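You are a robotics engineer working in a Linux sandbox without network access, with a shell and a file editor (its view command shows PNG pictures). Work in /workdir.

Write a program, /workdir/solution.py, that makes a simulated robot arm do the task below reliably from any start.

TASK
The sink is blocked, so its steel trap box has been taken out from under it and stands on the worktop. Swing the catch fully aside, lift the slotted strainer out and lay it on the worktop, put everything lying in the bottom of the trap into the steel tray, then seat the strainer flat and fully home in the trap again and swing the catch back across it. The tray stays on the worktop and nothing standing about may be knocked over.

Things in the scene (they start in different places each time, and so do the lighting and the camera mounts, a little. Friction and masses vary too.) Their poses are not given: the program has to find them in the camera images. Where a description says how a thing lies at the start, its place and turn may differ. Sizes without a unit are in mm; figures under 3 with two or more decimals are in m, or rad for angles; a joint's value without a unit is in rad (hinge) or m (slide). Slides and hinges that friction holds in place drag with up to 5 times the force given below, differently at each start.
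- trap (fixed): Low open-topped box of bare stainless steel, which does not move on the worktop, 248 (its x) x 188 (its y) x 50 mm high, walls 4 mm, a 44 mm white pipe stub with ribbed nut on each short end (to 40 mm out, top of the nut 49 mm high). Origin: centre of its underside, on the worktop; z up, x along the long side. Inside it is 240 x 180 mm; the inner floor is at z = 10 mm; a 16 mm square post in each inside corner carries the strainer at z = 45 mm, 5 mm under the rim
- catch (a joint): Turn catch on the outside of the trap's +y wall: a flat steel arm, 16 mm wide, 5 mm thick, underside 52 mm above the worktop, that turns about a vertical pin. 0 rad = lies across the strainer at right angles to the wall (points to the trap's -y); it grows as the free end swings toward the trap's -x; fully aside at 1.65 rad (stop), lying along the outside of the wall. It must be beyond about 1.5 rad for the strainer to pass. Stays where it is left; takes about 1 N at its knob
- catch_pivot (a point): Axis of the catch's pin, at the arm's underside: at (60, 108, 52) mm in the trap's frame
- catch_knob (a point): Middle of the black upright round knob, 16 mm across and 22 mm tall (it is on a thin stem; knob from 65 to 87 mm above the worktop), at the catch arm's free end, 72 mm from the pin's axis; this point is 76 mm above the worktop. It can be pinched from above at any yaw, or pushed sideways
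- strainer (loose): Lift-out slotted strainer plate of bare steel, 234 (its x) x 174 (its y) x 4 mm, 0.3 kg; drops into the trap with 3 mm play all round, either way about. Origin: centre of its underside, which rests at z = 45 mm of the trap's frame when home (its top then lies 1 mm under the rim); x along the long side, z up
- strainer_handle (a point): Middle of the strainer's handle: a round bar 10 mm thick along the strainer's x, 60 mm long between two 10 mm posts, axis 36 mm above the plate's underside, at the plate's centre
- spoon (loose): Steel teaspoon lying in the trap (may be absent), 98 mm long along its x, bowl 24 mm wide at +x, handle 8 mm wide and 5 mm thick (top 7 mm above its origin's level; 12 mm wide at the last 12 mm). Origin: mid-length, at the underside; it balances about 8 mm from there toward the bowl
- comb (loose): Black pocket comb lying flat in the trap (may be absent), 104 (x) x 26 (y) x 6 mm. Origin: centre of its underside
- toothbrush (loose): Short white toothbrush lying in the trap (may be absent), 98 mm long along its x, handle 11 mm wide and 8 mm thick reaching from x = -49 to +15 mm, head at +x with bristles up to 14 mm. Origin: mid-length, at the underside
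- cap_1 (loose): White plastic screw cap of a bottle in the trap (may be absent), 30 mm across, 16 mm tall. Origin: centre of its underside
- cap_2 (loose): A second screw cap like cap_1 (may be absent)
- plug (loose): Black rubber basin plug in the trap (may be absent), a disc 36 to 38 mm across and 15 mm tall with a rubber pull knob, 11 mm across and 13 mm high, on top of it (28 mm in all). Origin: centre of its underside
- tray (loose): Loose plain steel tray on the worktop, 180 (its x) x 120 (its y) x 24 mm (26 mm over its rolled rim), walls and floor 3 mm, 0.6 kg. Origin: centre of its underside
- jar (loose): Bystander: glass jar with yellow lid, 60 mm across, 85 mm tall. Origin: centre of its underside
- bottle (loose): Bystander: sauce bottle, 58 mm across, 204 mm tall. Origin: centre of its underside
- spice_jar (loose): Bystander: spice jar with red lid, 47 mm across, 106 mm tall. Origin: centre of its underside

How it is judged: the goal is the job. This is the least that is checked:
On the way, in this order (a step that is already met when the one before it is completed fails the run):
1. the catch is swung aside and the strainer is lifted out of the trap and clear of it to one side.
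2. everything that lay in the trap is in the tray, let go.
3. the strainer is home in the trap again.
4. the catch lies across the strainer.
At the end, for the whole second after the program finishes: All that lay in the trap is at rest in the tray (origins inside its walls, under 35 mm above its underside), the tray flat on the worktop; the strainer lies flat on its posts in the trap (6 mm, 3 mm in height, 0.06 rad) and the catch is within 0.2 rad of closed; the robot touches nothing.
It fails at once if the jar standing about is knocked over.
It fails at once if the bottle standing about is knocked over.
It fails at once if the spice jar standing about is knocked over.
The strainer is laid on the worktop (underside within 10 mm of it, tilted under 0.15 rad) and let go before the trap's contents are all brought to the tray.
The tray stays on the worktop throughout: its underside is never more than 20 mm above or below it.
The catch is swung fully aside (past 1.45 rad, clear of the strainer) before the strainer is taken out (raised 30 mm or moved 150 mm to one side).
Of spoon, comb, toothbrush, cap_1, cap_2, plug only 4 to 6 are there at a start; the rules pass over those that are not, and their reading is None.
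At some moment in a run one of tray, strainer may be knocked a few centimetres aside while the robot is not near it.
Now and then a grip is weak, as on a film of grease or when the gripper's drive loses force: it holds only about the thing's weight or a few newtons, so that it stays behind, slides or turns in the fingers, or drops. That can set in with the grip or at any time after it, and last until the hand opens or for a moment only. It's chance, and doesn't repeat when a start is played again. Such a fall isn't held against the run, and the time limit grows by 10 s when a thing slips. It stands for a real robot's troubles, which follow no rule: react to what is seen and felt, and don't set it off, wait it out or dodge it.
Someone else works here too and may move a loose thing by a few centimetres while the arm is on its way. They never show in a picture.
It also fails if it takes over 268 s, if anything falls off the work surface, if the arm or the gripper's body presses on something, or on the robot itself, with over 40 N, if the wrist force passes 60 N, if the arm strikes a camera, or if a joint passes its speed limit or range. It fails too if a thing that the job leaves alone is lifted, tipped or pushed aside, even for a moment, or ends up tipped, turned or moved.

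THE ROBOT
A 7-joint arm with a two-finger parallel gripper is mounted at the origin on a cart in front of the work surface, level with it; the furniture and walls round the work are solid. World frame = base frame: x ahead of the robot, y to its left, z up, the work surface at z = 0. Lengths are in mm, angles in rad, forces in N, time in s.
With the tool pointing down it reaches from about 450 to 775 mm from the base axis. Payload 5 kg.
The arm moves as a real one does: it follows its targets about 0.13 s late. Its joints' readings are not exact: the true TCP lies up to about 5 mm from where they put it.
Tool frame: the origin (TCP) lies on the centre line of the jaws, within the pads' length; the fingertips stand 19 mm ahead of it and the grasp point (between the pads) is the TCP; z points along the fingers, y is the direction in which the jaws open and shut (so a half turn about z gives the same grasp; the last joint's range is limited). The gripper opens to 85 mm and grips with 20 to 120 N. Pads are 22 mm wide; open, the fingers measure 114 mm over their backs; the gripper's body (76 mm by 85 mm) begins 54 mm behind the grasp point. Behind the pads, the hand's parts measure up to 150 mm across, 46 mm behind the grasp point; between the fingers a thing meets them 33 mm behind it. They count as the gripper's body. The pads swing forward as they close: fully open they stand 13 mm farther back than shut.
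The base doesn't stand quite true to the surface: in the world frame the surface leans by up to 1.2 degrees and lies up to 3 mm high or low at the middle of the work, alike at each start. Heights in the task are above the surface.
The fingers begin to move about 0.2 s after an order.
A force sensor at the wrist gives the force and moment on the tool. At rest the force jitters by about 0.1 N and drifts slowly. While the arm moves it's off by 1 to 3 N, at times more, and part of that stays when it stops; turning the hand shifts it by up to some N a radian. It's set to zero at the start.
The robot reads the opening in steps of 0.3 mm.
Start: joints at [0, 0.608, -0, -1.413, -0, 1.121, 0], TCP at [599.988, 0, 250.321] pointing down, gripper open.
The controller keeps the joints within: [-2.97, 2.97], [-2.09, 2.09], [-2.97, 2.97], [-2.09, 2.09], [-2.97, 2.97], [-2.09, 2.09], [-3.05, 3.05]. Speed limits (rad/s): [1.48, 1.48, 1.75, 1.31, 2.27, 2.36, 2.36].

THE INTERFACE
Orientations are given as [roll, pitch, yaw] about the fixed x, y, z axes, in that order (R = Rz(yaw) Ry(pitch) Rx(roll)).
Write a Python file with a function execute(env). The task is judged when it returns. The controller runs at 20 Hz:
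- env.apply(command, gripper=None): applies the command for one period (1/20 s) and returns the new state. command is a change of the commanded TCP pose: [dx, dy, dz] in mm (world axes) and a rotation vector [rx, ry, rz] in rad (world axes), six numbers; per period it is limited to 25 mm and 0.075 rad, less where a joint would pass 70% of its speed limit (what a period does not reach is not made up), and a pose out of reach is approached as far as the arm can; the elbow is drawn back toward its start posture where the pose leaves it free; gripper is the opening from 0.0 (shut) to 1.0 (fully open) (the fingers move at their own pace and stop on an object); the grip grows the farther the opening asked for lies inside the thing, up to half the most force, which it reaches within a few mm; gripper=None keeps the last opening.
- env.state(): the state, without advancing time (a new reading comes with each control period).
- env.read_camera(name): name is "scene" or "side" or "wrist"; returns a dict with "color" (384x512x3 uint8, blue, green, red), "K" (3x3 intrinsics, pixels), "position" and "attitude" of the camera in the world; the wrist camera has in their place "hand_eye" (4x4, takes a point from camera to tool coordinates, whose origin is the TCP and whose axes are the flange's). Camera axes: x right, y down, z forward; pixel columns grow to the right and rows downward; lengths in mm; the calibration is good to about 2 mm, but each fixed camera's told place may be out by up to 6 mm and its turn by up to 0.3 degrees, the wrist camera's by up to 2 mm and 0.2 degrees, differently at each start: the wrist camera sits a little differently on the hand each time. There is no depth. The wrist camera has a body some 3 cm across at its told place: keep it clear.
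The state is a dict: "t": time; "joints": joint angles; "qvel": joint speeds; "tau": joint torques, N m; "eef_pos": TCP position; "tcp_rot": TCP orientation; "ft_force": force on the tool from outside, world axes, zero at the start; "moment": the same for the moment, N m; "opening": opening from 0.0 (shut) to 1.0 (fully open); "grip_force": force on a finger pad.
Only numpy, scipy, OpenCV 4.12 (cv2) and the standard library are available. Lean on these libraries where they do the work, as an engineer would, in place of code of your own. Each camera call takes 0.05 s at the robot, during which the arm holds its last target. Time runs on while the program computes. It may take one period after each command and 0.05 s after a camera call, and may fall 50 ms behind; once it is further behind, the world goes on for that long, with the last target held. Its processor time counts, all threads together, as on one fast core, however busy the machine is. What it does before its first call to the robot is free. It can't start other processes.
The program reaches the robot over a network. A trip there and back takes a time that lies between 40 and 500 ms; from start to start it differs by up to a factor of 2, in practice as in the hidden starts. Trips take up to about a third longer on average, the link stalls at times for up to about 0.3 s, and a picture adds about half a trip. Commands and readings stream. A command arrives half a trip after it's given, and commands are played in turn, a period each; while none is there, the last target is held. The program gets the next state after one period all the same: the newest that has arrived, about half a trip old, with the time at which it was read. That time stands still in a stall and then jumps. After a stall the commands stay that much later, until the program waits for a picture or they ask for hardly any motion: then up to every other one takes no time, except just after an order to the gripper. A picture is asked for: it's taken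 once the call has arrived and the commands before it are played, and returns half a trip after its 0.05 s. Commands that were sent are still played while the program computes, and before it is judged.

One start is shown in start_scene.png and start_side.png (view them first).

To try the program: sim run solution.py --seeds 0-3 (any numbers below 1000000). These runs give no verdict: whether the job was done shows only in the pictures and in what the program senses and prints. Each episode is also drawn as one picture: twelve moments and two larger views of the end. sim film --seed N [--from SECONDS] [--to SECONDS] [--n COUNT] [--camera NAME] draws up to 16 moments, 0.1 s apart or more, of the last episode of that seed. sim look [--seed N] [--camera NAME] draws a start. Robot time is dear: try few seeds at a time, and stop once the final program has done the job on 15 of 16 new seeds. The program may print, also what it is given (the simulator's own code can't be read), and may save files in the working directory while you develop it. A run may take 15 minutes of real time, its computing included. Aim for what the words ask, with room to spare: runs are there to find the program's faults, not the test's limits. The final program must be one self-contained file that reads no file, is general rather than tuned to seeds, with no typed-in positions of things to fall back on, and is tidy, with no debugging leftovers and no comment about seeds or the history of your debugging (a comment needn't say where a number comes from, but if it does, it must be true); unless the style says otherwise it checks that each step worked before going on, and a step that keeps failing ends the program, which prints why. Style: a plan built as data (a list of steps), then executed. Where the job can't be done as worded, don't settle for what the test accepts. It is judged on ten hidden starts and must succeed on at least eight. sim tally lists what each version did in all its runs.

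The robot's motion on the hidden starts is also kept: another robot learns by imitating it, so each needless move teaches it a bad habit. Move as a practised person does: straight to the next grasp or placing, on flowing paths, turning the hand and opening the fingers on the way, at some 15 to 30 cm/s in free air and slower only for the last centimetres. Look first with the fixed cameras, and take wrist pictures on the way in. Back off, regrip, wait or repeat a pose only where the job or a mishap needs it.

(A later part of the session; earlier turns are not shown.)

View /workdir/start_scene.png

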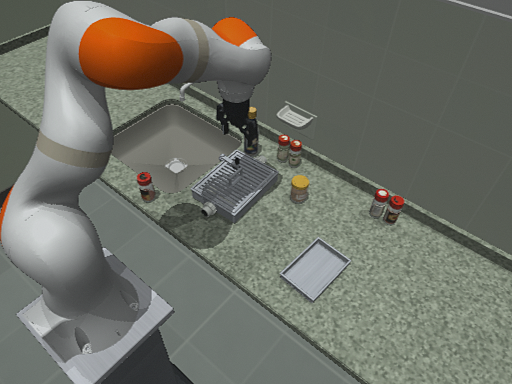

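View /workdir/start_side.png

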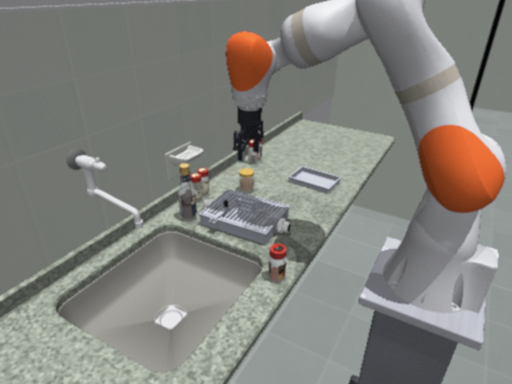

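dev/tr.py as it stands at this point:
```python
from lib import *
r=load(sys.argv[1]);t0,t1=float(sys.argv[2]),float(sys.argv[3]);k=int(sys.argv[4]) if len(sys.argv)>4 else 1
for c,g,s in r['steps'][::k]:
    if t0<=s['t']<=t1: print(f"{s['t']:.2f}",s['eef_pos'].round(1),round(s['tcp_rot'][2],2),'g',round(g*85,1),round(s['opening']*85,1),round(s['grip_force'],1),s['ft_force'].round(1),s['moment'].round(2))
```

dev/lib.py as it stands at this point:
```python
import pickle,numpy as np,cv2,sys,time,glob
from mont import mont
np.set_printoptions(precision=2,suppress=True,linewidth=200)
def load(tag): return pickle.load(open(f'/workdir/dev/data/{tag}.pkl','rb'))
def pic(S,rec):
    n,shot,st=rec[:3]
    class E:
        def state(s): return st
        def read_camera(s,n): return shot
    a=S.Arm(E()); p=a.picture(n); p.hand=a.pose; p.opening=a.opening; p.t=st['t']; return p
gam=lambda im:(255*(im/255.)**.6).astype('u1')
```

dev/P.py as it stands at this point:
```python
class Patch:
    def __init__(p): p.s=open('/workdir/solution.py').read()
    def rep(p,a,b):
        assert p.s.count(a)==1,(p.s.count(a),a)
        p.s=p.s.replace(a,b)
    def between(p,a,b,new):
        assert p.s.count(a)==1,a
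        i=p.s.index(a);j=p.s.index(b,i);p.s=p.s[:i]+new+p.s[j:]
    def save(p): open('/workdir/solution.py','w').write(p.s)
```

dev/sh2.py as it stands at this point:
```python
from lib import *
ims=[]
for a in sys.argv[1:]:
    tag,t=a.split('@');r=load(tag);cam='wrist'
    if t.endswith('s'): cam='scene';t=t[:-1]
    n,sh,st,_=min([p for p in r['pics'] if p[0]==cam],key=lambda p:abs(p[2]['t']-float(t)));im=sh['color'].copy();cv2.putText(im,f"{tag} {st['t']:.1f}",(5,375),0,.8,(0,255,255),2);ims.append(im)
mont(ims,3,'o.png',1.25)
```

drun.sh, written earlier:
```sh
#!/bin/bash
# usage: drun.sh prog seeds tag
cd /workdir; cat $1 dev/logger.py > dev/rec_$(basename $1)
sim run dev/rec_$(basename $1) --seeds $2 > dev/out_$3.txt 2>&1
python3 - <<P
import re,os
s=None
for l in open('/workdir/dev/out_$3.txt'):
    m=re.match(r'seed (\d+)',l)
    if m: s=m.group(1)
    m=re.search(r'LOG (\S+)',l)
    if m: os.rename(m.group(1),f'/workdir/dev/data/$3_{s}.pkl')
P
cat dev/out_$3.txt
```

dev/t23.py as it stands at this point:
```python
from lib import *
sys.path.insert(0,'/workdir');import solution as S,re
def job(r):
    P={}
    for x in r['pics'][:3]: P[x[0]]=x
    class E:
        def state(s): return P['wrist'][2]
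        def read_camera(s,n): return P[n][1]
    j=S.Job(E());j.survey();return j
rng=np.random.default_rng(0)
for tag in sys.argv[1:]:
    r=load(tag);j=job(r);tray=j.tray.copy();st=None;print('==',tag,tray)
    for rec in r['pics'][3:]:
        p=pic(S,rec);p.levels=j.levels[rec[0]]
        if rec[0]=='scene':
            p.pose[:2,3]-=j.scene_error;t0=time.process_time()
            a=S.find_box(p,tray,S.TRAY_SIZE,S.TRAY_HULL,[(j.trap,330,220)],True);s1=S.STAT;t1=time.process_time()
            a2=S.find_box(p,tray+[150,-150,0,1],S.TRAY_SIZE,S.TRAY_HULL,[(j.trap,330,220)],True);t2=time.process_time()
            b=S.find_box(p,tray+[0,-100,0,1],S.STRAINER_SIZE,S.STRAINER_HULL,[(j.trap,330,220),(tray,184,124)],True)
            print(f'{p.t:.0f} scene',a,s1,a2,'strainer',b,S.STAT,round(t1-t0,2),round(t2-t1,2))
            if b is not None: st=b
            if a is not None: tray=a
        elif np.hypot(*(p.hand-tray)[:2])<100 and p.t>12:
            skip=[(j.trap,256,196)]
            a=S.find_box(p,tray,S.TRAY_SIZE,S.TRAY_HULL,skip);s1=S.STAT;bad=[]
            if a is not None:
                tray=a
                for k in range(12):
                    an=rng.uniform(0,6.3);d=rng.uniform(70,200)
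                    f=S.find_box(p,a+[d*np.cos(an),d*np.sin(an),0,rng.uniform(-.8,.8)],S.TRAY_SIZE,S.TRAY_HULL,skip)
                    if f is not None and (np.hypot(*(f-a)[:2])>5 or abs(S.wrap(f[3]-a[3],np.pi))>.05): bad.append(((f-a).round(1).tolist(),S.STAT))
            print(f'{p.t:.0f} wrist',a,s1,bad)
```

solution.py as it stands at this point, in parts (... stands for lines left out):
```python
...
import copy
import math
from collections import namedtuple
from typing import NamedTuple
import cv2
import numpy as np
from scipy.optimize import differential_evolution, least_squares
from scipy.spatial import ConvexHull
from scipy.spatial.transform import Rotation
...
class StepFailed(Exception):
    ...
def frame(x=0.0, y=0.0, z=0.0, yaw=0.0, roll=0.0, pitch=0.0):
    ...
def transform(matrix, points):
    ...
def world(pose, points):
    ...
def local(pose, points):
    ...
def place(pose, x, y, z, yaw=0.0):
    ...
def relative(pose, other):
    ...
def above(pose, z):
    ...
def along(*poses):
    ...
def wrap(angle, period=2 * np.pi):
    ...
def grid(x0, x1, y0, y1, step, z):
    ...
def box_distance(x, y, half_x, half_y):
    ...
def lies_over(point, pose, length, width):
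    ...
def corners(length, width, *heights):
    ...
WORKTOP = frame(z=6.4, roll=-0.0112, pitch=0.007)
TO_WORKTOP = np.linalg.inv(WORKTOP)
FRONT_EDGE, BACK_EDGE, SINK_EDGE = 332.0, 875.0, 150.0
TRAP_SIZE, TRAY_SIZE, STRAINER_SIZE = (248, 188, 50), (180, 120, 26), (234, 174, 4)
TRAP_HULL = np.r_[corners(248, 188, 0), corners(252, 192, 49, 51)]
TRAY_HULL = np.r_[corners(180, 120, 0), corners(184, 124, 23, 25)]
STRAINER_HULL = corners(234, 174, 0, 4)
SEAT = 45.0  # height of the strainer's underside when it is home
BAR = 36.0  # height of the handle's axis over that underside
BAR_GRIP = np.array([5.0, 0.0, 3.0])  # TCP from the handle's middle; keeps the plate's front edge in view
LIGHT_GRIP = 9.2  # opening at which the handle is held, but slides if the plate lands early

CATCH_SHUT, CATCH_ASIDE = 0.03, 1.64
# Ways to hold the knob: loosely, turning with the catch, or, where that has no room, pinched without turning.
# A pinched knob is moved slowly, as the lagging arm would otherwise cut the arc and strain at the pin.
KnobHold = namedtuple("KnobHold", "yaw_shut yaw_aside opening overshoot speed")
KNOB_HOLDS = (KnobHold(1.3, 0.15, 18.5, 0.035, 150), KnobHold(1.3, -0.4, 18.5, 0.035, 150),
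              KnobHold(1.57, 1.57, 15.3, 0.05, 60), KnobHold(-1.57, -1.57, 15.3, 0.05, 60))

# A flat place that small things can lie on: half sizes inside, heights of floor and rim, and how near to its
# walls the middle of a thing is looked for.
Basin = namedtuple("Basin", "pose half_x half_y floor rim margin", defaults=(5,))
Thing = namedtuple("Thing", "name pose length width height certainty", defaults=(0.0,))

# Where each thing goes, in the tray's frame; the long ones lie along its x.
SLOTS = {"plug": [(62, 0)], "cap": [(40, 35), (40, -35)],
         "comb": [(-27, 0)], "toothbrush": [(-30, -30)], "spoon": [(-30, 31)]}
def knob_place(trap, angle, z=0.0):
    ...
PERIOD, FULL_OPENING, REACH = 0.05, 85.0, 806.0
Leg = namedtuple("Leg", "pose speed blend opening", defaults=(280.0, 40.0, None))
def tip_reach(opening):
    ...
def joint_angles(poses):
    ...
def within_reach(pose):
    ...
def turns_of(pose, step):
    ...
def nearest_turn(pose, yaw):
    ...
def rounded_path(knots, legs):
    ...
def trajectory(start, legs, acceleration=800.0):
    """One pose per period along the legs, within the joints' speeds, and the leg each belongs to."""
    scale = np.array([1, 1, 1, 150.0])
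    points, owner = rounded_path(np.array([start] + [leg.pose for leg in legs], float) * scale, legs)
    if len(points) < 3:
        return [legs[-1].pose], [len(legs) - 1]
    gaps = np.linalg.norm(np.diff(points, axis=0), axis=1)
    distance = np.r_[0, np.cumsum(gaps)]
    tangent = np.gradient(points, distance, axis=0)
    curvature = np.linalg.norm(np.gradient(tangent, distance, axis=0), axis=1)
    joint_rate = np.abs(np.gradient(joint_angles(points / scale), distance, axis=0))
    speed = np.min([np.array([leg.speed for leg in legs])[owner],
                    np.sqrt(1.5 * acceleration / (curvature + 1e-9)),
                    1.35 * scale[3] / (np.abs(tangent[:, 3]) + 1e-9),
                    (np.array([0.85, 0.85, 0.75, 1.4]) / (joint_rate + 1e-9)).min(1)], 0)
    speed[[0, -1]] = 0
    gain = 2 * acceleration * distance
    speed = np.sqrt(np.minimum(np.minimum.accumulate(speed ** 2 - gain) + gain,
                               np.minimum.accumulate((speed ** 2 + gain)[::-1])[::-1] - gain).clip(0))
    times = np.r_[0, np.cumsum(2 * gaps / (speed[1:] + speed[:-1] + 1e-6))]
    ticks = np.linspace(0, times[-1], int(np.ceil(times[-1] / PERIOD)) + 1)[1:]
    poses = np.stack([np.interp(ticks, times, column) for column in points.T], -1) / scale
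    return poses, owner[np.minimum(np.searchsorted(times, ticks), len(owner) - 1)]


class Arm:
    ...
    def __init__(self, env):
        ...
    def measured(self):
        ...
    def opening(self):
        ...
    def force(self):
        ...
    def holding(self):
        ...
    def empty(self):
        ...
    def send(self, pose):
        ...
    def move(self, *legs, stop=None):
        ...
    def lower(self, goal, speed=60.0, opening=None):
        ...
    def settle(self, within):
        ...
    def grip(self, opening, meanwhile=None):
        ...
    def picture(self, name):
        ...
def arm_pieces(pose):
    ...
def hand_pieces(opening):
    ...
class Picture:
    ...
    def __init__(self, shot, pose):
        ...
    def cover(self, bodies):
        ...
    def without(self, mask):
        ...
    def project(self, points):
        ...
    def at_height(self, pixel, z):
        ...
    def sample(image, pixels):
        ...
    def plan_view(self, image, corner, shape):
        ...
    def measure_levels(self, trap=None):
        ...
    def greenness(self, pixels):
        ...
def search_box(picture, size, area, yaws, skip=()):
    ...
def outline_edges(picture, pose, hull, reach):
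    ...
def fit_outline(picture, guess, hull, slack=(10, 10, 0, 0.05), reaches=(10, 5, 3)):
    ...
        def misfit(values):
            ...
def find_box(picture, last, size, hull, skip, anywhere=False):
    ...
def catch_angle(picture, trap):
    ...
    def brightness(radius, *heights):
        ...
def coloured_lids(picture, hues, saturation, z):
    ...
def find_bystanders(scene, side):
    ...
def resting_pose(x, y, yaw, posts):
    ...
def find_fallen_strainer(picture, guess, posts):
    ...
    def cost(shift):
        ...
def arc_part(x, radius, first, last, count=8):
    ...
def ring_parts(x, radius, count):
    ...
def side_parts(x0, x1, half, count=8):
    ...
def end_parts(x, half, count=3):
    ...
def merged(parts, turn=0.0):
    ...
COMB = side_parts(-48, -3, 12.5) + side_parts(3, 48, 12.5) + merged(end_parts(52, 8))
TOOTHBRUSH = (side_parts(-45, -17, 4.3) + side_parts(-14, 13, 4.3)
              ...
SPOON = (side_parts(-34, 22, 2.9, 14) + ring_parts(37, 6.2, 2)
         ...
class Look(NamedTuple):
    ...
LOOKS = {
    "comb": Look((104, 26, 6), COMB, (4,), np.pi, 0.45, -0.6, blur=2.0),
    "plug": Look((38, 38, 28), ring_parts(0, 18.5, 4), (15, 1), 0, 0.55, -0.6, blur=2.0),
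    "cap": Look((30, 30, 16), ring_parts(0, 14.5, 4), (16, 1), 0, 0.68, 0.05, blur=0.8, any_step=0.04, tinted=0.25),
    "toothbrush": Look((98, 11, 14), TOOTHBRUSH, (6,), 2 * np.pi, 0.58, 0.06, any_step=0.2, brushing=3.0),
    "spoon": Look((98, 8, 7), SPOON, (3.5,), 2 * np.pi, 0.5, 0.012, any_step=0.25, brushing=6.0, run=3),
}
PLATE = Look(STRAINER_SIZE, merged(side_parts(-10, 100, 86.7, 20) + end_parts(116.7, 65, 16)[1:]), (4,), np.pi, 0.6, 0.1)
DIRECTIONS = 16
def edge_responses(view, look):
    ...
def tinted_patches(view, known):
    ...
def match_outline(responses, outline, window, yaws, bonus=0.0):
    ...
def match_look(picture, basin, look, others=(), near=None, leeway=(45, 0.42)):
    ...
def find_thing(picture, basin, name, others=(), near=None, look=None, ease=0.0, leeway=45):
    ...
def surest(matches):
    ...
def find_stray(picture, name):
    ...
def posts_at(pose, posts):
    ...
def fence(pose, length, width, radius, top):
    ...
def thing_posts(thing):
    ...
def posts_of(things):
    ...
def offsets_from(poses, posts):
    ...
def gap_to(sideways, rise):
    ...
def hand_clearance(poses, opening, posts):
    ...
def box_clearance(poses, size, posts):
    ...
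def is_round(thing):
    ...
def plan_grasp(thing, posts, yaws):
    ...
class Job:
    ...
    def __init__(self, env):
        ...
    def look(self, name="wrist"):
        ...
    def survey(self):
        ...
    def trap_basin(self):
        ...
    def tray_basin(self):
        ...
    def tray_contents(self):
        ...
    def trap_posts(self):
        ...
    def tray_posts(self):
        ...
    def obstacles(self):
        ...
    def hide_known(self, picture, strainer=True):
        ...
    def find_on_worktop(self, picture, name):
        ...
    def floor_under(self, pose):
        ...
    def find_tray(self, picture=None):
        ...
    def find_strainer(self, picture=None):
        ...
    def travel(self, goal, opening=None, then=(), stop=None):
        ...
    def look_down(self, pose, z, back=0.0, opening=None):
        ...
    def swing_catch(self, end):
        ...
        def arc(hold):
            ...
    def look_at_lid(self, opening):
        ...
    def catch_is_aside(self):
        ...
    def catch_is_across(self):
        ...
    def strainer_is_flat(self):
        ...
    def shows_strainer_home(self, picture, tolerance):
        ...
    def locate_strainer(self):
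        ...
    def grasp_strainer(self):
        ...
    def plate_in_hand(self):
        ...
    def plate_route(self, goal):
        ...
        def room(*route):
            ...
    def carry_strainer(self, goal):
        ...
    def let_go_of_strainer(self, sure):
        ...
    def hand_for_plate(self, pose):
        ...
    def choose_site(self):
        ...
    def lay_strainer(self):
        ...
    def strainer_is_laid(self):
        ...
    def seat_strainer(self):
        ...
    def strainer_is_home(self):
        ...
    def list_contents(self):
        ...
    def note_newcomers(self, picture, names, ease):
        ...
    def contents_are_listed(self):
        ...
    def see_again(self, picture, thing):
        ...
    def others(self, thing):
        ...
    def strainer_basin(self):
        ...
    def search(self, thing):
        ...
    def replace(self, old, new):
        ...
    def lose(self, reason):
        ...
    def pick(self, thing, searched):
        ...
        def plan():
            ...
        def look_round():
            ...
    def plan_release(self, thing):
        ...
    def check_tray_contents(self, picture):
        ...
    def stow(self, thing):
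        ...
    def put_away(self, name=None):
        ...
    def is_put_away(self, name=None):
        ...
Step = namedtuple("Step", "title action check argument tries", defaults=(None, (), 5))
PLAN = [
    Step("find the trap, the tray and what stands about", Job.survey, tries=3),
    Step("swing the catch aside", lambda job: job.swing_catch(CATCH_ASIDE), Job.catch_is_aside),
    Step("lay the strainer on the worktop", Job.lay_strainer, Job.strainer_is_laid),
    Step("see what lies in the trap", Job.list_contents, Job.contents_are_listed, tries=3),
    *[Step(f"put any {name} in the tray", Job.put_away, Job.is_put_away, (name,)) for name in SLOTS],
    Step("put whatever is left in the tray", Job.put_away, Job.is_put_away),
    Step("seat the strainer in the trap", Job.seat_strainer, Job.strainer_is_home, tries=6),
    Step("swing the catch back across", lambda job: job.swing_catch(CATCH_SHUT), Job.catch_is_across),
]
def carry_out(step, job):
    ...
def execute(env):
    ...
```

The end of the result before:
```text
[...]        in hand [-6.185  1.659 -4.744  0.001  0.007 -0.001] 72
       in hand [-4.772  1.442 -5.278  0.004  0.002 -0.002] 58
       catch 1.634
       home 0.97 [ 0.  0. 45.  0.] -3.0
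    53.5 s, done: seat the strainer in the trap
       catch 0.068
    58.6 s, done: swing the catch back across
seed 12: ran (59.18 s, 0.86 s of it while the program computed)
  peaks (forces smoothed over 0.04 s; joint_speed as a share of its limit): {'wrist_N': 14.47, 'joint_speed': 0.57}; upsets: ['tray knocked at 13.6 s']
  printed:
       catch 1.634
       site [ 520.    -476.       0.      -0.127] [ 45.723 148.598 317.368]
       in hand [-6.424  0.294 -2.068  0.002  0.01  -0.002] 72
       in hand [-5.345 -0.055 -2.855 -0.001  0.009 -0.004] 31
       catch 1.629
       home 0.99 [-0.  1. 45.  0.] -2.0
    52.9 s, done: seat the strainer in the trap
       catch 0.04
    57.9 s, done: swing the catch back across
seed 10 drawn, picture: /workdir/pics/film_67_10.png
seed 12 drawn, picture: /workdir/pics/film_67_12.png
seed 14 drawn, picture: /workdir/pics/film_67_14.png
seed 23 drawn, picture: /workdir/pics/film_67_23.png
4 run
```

```bash
cd /workdir && python3 -c "import solution" && wc -l solution.py && cd dev && python3 tr.py l_14 49.8 52.2 2; echo; python3 tr.py l_14 1.5 5 3; python3 - <<'E'
from lib import *
sys.path.insert(0,'/workdir');import solution as S
exec(open('t23.py').read().split('rng=')[0].split('import solution as S,re')[1])
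j=job(load('l_14'));print(j.trap,[np.round(S.local(j.trap,[b[0],b[1],0])[:2]).tolist()+list(b[2:]) for b in j.bystanders])
E
cd ..; sim film --seed 14 --from 50.2 --to 51.8 --n 8 --camera wrist
```

```text
1460 solution.py
49.86 [504.4  63.3  94.7] 1.71 g 15.3 28.1 0.0 [ 0.4 -0.2 -0.7] [ 0.01 -0.02  0.  ]
49.96 [504.5  63.3  94.3] 1.71 g 15.3 21.0 0.0 [ 0.4  0.3 -0.5] [ 0.01 -0.01 -0.  ]
50.06 [504.2  63.3  94.2] 1.71 g 15.3 15.4 8.8 [-3.9 -0.   4.5] [-0.04  0.92 -0.02]
50.16 [504.3  63.   94.2] 1.71 g 15.3 15.4 8.8 [-5.2  4.2  4.1] [ 0.71  1.09 -0.  ]
50.26 [504.6  59.8  94.2] 1.71 g 15.3 15.4 8.9 [-5.6  4.8  4.4] [0.82 1.35 0.05]
50.36 [505.4  54.6  94.2] 1.71 g 15.3 15.4 8.9 [-7.   3.3  4.4] [0.66 1.59 0.03]
50.46 [506.6  48.9  94.2] 1.71 g 15.3 15.4 9.1 [-9.1  1.8  6.1] [0.42 2.04 0.03]
50.56 [508.3  43.2  94.2] 1.71 g 15.3 15.4 9.3 [-11.7   0.9   6.5] [0.12 2.5  0.04]
50.66 [510.3  37.7  94.2] 1.71 g 15.3 15.4 9.7 [-14.3  -1.5   8.4] [-0.31  3.09  0.05]
50.76 [512.8  32.3  94.2] 1.71 g 15.3 15.4 10.3 [-17.7  -4.1  10.5] [-0.9   3.79  0.06]
50.85 [515.3  27.5  94.2] 1.71 g 15.3 15.4 11.3 [-21.   -7.2  11.9] [-1.56  4.49  0.1 ]
50.96 [518.7  22.2  94.2] 1.71 g 27.0 15.4 13.1 [-23.9 -11.7  14.5] [-2.5   5.26  0.16]
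51.06 [520.4  19.8  94.2] 1.71 g 27.0 15.4 13.2 [-24.1 -13.3  15.2] [-2.76  5.3   0.21]
51.16 [522.3  19.9  94.4] 1.71 g 27.0 22.5 0.0 [1.5 0.6 0.4] [ 0.03 -0.1  -0.01]
51.26 [523.   20.2  94.5] 1.71 g 27.0 26.9 0.0 [ 0.   0.3 -0.2] [ 0.   -0.01 -0.01]
51.36 [523.   20.2  95. ] 1.71 g 27.0 26.9 0.0 [-0.1  0.2 -1.5] [ 0.01 -0.02 -0.  ]
51.46 [523.   19.9  98.6] 1.7 g 27.0 26.9 0.0 [ 0.2  0.2 -0.5] [0.04 0.   0.02]
51.56 [523.4  17.9 103. ] 1.65 g 27.0 26.9 0.0 [-0.2  0.4 -0.8] [ 0.04 -0.01  0.01]
51.66 [523.9  13.9 106.6] 1.56 g 27.0 26.9 0.0 [-0.8  0.9 -0.9] [ 0.03 -0.03 -0.01]
51.76 [524.6   8.6 110.4] 1.43 g 27.0 26.9 0.0 [-0.4  0.2 -0.4] [ 0.02 -0.03  0.  ]
51.86 [525.4   3.1 114.2] 1.3 g 27.0 26.9 0.0 [-0.   0.5  0.9] [ 0.01 -0.01 -0.01]
51.96 [526.1  -2.5 118.1] 1.17 g 27.0 26.9 0.0 [-0.1  0.6 -0.6] [ 0.01 -0.01 -0.  ]
52.06 [526.9  -8.2 122. ] 1.04 g 27.0 26.9 0.0 [ 0.4  0.2 -0. ] [ 0.   -0.03 -0.  ]
52.16 [527.7 -13.8 125.9] 0.9 g 27.0 26.9 0.0 [-0.5  0.4  0.4] [ 0.01 -0.   -0.  ]

1.50 [587.9  -1.3 175.1] 1.08 g 28.0 28.1 0.0 [ 0.4 -0.4 -0.1] [-0.   -0.01 -0.  ]
1.65 [585.6  -1.5 161. ] 1.28 g 28.0 28.1 0.0 [ 1.2  0.6 -0.9] [ 0.02  0.   -0.02]
1.79 [583.5  -1.7 147.7] 1.47 g 28.0 28.1 0.0 [ 1.   0.7 -0.1] [ 0.01 -0.02 -0.  ]
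1.95 [581.4  -1.9 133.9] 1.65 g 28.0 28.1 0.0 [-1.   0.4  0.3] [ 0.01 -0.01 -0.01]
2.10 [580.7  -2.1 117.3] 1.71 g 28.0 28.1 0.0 [ 0.3  1.  -1.1] [ 0.02 -0.   -0.01]
2.25 [580.4  -2.2 103.4] 1.72 g 28.0 28.1 0.0 [-0.6  0.2 -0. ] [ 0.01 -0.02 -0.01]
2.40 [580.3  -2.3  95.6] 1.72 g 15.3 28.1 0.0 [-0.4  0.9 -1.1] [ 0.02 -0.02 -0.02]
2.55 [580.3  -2.3  94.5] 1.72 g 15.3 21.0 0.0 [ 0.2  0.1 -0.3] [ 0.01 -0.01 -0.01]
2.70 [580.2  -2.4  94.4] 1.72 g 15.3 15.4 8.7 [-1.5 -1.   3. ] [-0.22  0.39  0.03]
2.85 [577.   -2.5  94.5] 1.72 g 15.3 15.4 8.5 [ 5.9 -3.6 -1.6] [-0.87 -1.18 -0.11]
3.00 [568.9  -2.4  94.6] 1.72 g 15.3 15.4 8.5 [ 5.  -3.6 -1.2] [-0.84 -1.09 -0.12]
3.14 [560.7  -1.1  94.6] 1.72 g 15.3 15.4 8.5 [ 5.7 -3.6 -0.9] [-0.79 -1.02 -0.12]
3.30 [551.7   1.4  94.7] 1.72 g 15.3 15.4 8.5 [ 5.2 -3.5 -0.2] [-0.75 -0.97 -0.12]
3.45 [543.5   4.8  94.7] 1.72 g 15.3 15.4 8.5 [ 4.5 -3.4  0.1] [-0.73 -0.93 -0.14]
3.60 [535.9   9.2  94.7] 1.72 g 15.3 15.4 8.5 [ 4.  -3.3  0.2] [-0.7  -0.92 -0.12]
3.75 [528.8  14.5  94.7] 1.72 g 15.3 15.4 8.5 [ 4.8 -3.5  0.2] [-0.7  -0.92 -0.11]
3.90 [522.4  20.6  94.7] 1.72 g 15.3 15.4 8.5 [ 4.3 -2.7  0.4] [-0.73 -0.94 -0.15]
4.05 [516.9  27.5  94.6] 1.72 g 15.3 15.4 8.5 [ 5.  -3.6  0.2] [-0.74 -0.96 -0.13]
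4.19 [512.4  34.5  94.6] 1.72 g 15.3 15.4 8.5 [ 4.5 -4.1  0.1] [-0.76 -0.99 -0.12]
4.35 [508.5  42.9  94.5] 1.72 g 15.3 15.4 8.6 [ 5.6 -3.6 -0.6] [-0.81 -1.06 -0.11]
4.50 [505.8  51.3  94.5] 1.72 g 15.3 15.4 8.6 [ 5.4 -3.9  1.4] [-0.91 -1.15 -0.13]
4.65 [504.1  59.9  94.4] 1.72 g 15.3 15.4 8.6 [ 5.2 -4.4  0.9] [-0.98 -1.06 -0.11]
4.80 [503.4  66.1  94.3] 1.72 g 27.0 15.4 8.6 [ 5.5 -8.3  1.1] [-2.03 -1.19 -0.06]
4.95 [503.   67.1  94.2] 1.72 g 27.0 22.5 0.0 [-0.1  0.9 -0.4] [0.04 0.01 0.01]
[530.68 -47.22   0.     0.15] [[120.0, -196.0, np.float64(31.0), np.float64(85.0)], [210.0, 120.0, np.float64(34.0), np.float64(150.0)], [210.0, 120.0, np.float64(23.0), np.float64(204.0)], [299.0, -18.0, np.float64(25.0), np.float64(106.0)], [291.0, -76.0, np.float64(25.0), np.float64(106.0)], [-9.0, 176.0, np.float64(25.0), np.float64(106.0)], [230.0, -413.0, np.float64(25.0), np.float64(106.0)], [231.0, -463.0, np.float64(25.0), np.float64(106.0)]]
picture: /workdir/pics/part_10_14.png
```

```bash
cd /workdir/dev && python3 - <<'E'
from P import *
p=Patch();rep=p.rep;between=p.between
between("# Ways to hold the knob","# A flat place",'''# Ways to hold the knob, the hand turning with the catch: loosely from ahead and behind or, where that has no room,
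# pinched from the sides. A pinched knob is moved slowly, as the lagging arm would otherwise strain at the pin.
KnobHold = namedtuple("KnobHold", "yaw_shut yaw_aside opening overshoot speed")
KNOB_HOLDS = (KnobHold(1.3, 0.15, 18.5, 0.035, 150), KnobHold(1.3, -0.4, 18.5, 0.035, 150),
              KnobHold(0.03, -1.58, 15.3, 0.03, 140))

''')
p.save()
E
grep -n "scale = np.array" ../solution.py; cd ..; dev/drun.sh solution.py 14,15,17,18 m >/dev/null; grep -vE "grasp|LOG|match|release|eased|shift|gripped|done: (put|find|see|swing the catch as|lay)" dev/out_m.txt; cd dev; python3 tr.py m_14 1.5 5 3; python3 tr.py m_14 47 53 3
```

```text
193:    scale = np.array([1, 1, 1, 150.0])
seed 14: ran (54.4 s, 0.79 s of it while the program computed)
  peaks (forces smoothed over 0.04 s; joint_speed as a share of its limit): {'wrist_N': 18.3, 'joint_speed': 0.56}
  printed:
       catch 1.608
       site [ 488.    -500.       0.      -0.244] [ 45.446 172.238 227.9  ]
       in hand [-5.04  -0.305 -2.82  -0.     0.009 -0.004] 72
       in hand [-4.996 -0.221 -3.864  0.001  0.001 -0.002] 58
       catch 1.658
       home 0.96 [ 0.  0. 45.  0.] -3.0
    47.3 s, done: seat the strainer in the trap
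       catch 0.039
    53.1 s, done: swing the catch back across
seed 15: ran (66.2 s, 1.72 s of it while the program computed)
  peaks (forces smoothed over 0.04 s; joint_speed as a share of its limit): {'wrist_N': 22.37, 'joint_speed': 0.57}; upsets: ['strainer knocked at 30.6 s']
  printed:
       catch 1.647
       site [ 480.   -572.      0.     -0.18] [ 47.92  191.462 343.299]
       in hand [-4.461  2.131 -2.571  0.     0.007  0.001] 72
       in hand [ 6.078  2.125 -3.106 -0.001 -0.001  0.005] 2
       site [ 472.   -564.      0.     -0.18] [ 43.505 198.092 336.858]
       in hand [ 6.079  2.154 -2.94  -0.001  0.004  0.005] 2
    50.7 s, seat the strainer in the trap: the strainer sat crooked in the fingers and was laid down for a new grip
       home 0.1 [-7.   -7.   45.    0.05] 9.7
       strainer located [ 471.33 -563.34    0.     -0.18    0.      0.  ] [ 470.21 -564.36    0.     -0.18    0.     -0.  ] 30596.93730447893
       in hand [-4.186  1.748 -2.855  0.001  0.003  0.001] 58
       catch 1.648
       home 0.99 [-1.  1. 45.  0.] -2.0
    59.9 s, done: seat the strainer in the trap
       catch 0.067
    64.9 s, done: swing the catch back across
seed 17: ran (51.46 s, 1.07 s of it while the program computed)
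  peaks (forces smoothed over 0.04 s; joint_speed as a share of its limit): {'wrist_N': 19.39, 'joint_speed': 0.55}; upsets: ['strainer knocked at 36.0 s']
  printed:
       catch 1.65
       site [ 464.    -572.       0.      -0.452] [ 45.301 208.645 184.327]
       in hand [-4.738  0.853 -2.404 -0.003  0.002 -0.002] 72
       in hand [-5.113  0.428 -2.743  0.001  0.001 -0.004] 54
       catch 1.63
       home 0.99 [ 0. -0. 45.  0.] -3.0
    44.5 s, done: seat the strainer in the trap
       catch 0.011
    50.1 s, done: swing the catch back across
seed 18: ran (52.58 s, 0.71 s of it while the program computed)
  peaks (forces smoothed over 0.04 s; joint_speed as a share of its limit): {'wrist_N': 15.91, 'joint_speed': 0.57}; upsets: ['tray knocked at 7.0 s', 'tray was moved 35 mm at 9.1 s']
  printed:
       catch 1.635
       site [ 416.    -276.       0.      -1.566] [ 47.348 223.939  29.789]
       in hand [-5.608 -0.355 -1.938 -0.002  0.006 -0.001] 49
       in hand [-4.811 -0.146 -3.247  0.002 -0.     0.002] 57
       catch 1.627
       home 0.94 [-0.  0. 45.  0.] -3.0
    46.1 s, done: seat the strainer in the trap
       catch 0.047
    51.3 s, done: swing the catch back across
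seed 14 drawn, picture: /workdir/pics/film_71_14.png
seed 15 drawn, picture: /workdir/pics/film_71_15.png
seed 17 drawn, picture: /workdir/pics/film_71_17.png
seed 18 drawn, picture: /workdir/pics/film_71_18.png
4 run
1.53 [580.4  -2.2  99.8] 0.14 g 15.3 28.1 0.0 [ 0.3 -0.2 -1.4] [ 0.   -0.02 -0.01]
1.68 [580.3  -2.3  95. ] 0.14 g 15.3 28.1 0.0 [ 0.4  0.4 -0.8] [ 0.    0.   -0.01]
1.83 [580.4  -2.4  94.4] 0.14 g 15.3 15.7 4.8 [ 1.1 -9.9  2.7] [-2.02 -0.11  0.03]
1.98 [580.3  -2.6  94.5] 0.13 g 15.3 15.4 8.6 [ 2.9 -3.5  0.5] [-0.71 -0.63  0.04]
2.12 [576.9  -2.7  94.5] 0.08 g 15.3 15.4 8.5 [ 3.1 -3.3 -0.2] [-0.81 -0.63  0.08]
2.28 [568.3  -2.3  94.5] -0.03 g 15.3 15.4 8.5 [ 2.  -3.8  0.1] [-0.79 -0.55  0.06]
2.43 [559.5  -0.9  94.5] -0.16 g 15.3 15.4 8.4 [ 1.6 -2.5 -1.2] [-0.62 -0.52  0.05]
2.58 [550.7   1.7  94.6] -0.28 g 15.3 15.4 8.4 [ 3.3 -1.8 -1.3] [-0.45 -0.51  0.04]
2.73 [542.4   5.4  94.6] -0.41 g 15.3 15.4 8.4 [ 2.7 -2.  -1.8] [-0.24 -0.57  0.05]
2.88 [534.7  10.   94.6] -0.54 g 15.3 15.4 8.3 [ 2.9 -0.4 -2.7] [-0.13 -0.65  0.05]
3.03 [527.6  15.6  94.5] -0.66 g 15.3 15.4 8.3 [ 3.  -0.7 -4.1] [-0.04 -0.75  0.05]
3.18 [521.2  22.   94.5] -0.79 g 15.3 15.4 8.3 [ 4.6  0.5 -3.6] [-0.01 -0.85  0.06]
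3.33 [515.7  29.2  94.5] -0.91 g 15.3 15.4 8.3 [ 4.2 -0.5 -3.2] [-0.03 -0.92  0.08]
3.48 [511.3  36.5  94.4] -1.03 g 15.3 15.4 8.3 [ 5.5 -0.6 -3.8] [-0.09 -0.93  0.09]
3.63 [507.5  45.2  94.4] -1.17 g 15.3 15.4 8.3 [ 3.4 -0.6 -5. ] [-0.18 -0.89  0.1 ]
3.78 [505.   53.9  94.3] -1.29 g 15.3 15.4 8.3 [ 4.7 -1.2 -3.3] [-0.27 -0.85  0.11]
3.93 [503.6  62.3  94.2] -1.4 g 27.0 15.4 8.4 [ 4.7 -1.9 -2.8] [-0.61 -0.88  0.01]
4.08 [503.4  64.5  94.2] -1.43 g 27.0 15.4 8.3 [  5.6 -17.3  -3. ] [-3.69 -1.19  0.02]
4.22 [502.9  65.9  94.1] -1.43 g 27.0 26.6 0.0 [-0.1  0.5  0. ] [ 0.02 -0.01  0.01]
4.38 [502.8  66.   94.6] -1.43 g 27.0 26.9 0.0 [-0.1  0.7 -1.1] [ 0.01 -0.    0.  ]
4.53 [502.9  65.8 103.3] -1.43 g 32.0 26.9 0.0 [-0.4  0.8 -1.5] [0.04 0.01 0.01]
4.68 [504.4  61.6 120.4] -1.36 g 32.0 26.9 0.0 [-0.4  0.4  0.2] [ 0.06  0.02 -0.01]
4.83 [507.2  50.7 128.5] -1.21 g 32.0 31.9 0.0 [-0.9  0.5 -1. ] [0.01 0.   0.  ]
4.98 [510.3  38.1 131.6] -1.03 g 32.0 31.9 0.0 [-0.8  0.3 -0.9] [ 0.   -0.02  0.02]
47.04 [534.9 -46.  135.7] 0.15 g 28.0 26.0 0.0 [-0.1 -0.  -0.2] [ 0.   -0.   -0.01]
47.20 [532.9 -46.3 146.7] 0.16 g 28.0 28.1 0.0 [-0.4  0.1  0.2] [ 0.    0.   -0.01]
47.47 [532.4 -46.2 148.2] 0.15 g 28.0 28.1 0.0 [ 0.7 -0.3 -0.2] [-0.02 -0.02 -0.  ]
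47.62 [531.4 -42.5 147.6] 0.1 g 28.0 28.1 0.0 [ 0.2 -0.7 -0.3] [-0.03 -0.03  0.01]
47.77 [528.8 -32.7 145.9] -0.04 g 28.0 28.1 0.0 [-0.7 -1.   0.3] [ 0.02 -0.01  0.  ]
47.92 [525.5 -20.2 143.9] -0.22 g 28.0 28.1 0.0 [-0.1 -1.   0.8] [ 0.02 -0.01  0.01]
48.07 [522.1  -7.5 141.9] -0.4 g 28.0 28.1 0.0 [ 0.4 -0.   0.4] [0.01 0.   0.01]
48.22 [518.7   5.1 139.8] -0.58 g 28.0 28.1 0.0 [0.2 0.1 0.2] [ 0.01 -0.   -0.  ]
48.36 [515.6  17.1 137.9] -0.75 g 28.0 28.1 0.0 [ 0.5  0.2 -0.8] [ 0.01 -0.01  0.02]
48.52 [512.   30.4 135.7] -0.94 g 28.0 28.1 0.0 [ 0.4 -0.2  0.6] [ 0.02 -0.   -0.  ]
48.67 [508.7  43.1 133.7] -1.12 g 28.0 28.1 0.0 [ 0.5  0.1 -0.6] [ 0.02 -0.   -0.01]
48.82 [505.5  55.3 131.6] -1.29 g 28.0 28.1 0.0 [-0.7  0.6  1. ] [ 0.03  0.01 -0.01]
48.97 [503.6  62.9 125.6] -1.4 g 28.0 28.1 0.0 [0.2 0.3 1.9] [ 0.06 -0.01 -0.  ]
49.12 [502.9  64.2 111.3] -1.42 g 28.0 28.1 0.0 [ 0.3  0.9 -0.5] [ 0.02 -0.    0.01]
49.27 [502.7  64.2  99.4] -1.42 g 15.3 28.1 0.0 [ 0.5  0.4 -0.9] [ 0.02 -0.01  0.  ]
49.42 [502.6  64.1  94.7] -1.42 g 15.3 28.1 0.0 [ 0.   0.5 -0.7] [ 0.01 -0.    0.01]
49.57 [503.2  64.2  94.3] -1.42 g 15.3 15.7 5.7 [11.5  2.4 -2.7] [ 0.48 -2.39  0.04]
49.72 [503.4  64.   94.3] -1.42 g 15.3 15.4 8.4 [ 7.   4.2 -1.4] [ 0.8  -1.44  0.  ]
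49.87 [503.9  59.9  94.4] -1.37 g 15.3 15.4 8.5 [ 6.5  5.  -1.1] [ 1.02 -1.25  0.03]
50.02 [505.5  51.8  94.4] -1.26 g 15.3 15.4 8.5 [5.2 5.8 0.5] [ 1.22 -1.16  0.07]
50.17 [508.1  43.5  94.5] -1.14 g 15.3 15.4 8.6 [4.6 6.9 1. ] [ 1.32 -1.    0.05]
50.32 [511.7  35.5  94.6] -1.02 g 15.3 15.4 8.6 [4.5 6.4 0.2] [ 1.38 -0.84  0.04]
50.47 [516.3  28.   94.6] -0.89 g 15.3 15.4 8.7 [2.7 6.2 2.5] [ 1.39 -0.63  0.02]
50.62 [521.8  21.1  94.6] -0.77 g 15.3 15.4 8.7 [1.9 6.5 3.2] [ 1.32 -0.39 -0.01]
50.77 [528.1  14.9  94.7] -0.65 g 15.3 15.4 8.8 [0.9 6.2 4.3] [ 1.17 -0.11 -0.02]
50.92 [535.    9.5  94.7] -0.52 g 15.3 15.4 8.9 [-1.3  4.6  4.6] [ 0.93  0.14 -0.03]
51.07 [542.6   5.   94.7] -0.4 g 15.3 15.4 9.0 [-1.8  3.5  6. ] [ 0.61  0.38 -0.05]
51.22 [550.7   1.4  94.6] -0.28 g 15.3 15.4 9.0 [-3.3  1.5  7.1] [ 0.27  0.54 -0.05]
51.36 [558.7  -1.   94.6] -0.16 g 15.3 15.4 9.1 [-3.2 -0.5  6.2] [-0.12  0.64 -0.06]
51.51 [567.5  -2.5  94.6] -0.04 g 15.3 15.4 9.2 [-3.4 -2.5  7.2] [-0.48  0.65 -0.05]
51.67 [576.9  -3.   94.6] 0.09 g 15.3 15.4 9.2 [-3.2 -4.   8. ] [-0.88  0.65 -0.01]
51.82 [583.9  -2.5  94.5] 0.17 g 27.0 15.4 9.3 [-3.5 -4.2  9.2] [-0.88  0.83  0.09]
51.97 [585.4  -2.4  94.5] 0.18 g 27.0 16.0 0.8 [-0.8 -1.9  1.5] [-0.23  0.1  -0.01]
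52.12 [585.7  -2.1  94.3] 0.19 g 27.0 26.9 0.0 [-0.1  0.2  0. ] [ 0.01 -0.01  0.  ]
52.27 [585.6  -2.1  96.1] 0.19 g 27.0 26.9 0.0 [ 0.4 -0.4 -1. ] [0.02 0.   0.01]
52.41 [584.3  -3.1 107.8] 0.18 g 27.0 26.9 0.0 [ 1.1  1.5 -0.8] [ 0.05 -0.05  0.01]
52.57 [572.7 -12.9 128.1] 0.18 g 27.0 26.9 0.0 [0.9 1.6 1. ] [ 0.06 -0.08  0.01]
52.72 [551.5 -30.8 140.2] 0.17 g 27.0 26.9 0.0 [-0.4 -0.2  1. ] [-0.03  0.04 -0.01]
52.87 [537.1 -42.7 146.4] 0.16 g 27.0 26.9 0.0 [-1.5 -1.2  0.5] [-0.03  0.05  0.01]
```

```bash
cd /workdir/dev && sed -n '/^seed 15/,/50.7/p' out_m.txt | grep -E "strainer shift|in hand|s, done: put what"; python3 - <<'E'
from lib import *
r=load('m_15');print([(p[0][0],round(p[2]['t'],1),np.round(p[2]['eef_pos']).tolist()) for p in r['pics'] if 36<p[2]['t']<50])
E
python3 sh2.py m_15@40.5 m_15@42s m_15@45.5 m_18@10.2 m_18@40s m_18@40
```

View /workdir/dev/o.png

```text
       in hand [-4.461  2.131 -2.571  0.     0.007  0.001] 72
       strainer shift True [-7.41  1.89  0.   -0.01]
       strainer shift True [ 0.01  0.02  0.   -0.  ]
       strainer shift True [ 63.59 -36.64   0.     0.  ]
       strainer shift True [-0.05  0.01  0.    0.  ]
    38.7 s, done: put whatever is left in the tray
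       strainer shift False [ 7.56 -2.48  0.   -0.  ]
       in hand [ 6.078  2.125 -3.106 -0.001 -0.001  0.005] 2
       in hand [ 6.079  2.154 -2.94  -0.001  0.004  0.005] 2
[('w', 37.7, [579.0, -378.0, 112.0]), ('s', 38.6, [569.0, -386.0, 37.0]), ('w', 40.5, [539.0, -596.0, 139.0]), ('w', 45.6, [504.0, -42.0, 153.0]), ('s', 45.7, [504.0, -42.0, 153.0]), ('w', 49.3, [466.0, -564.0, 96.0]), ('s', 49.4, [466.0, -564.0, 96.0])]
```

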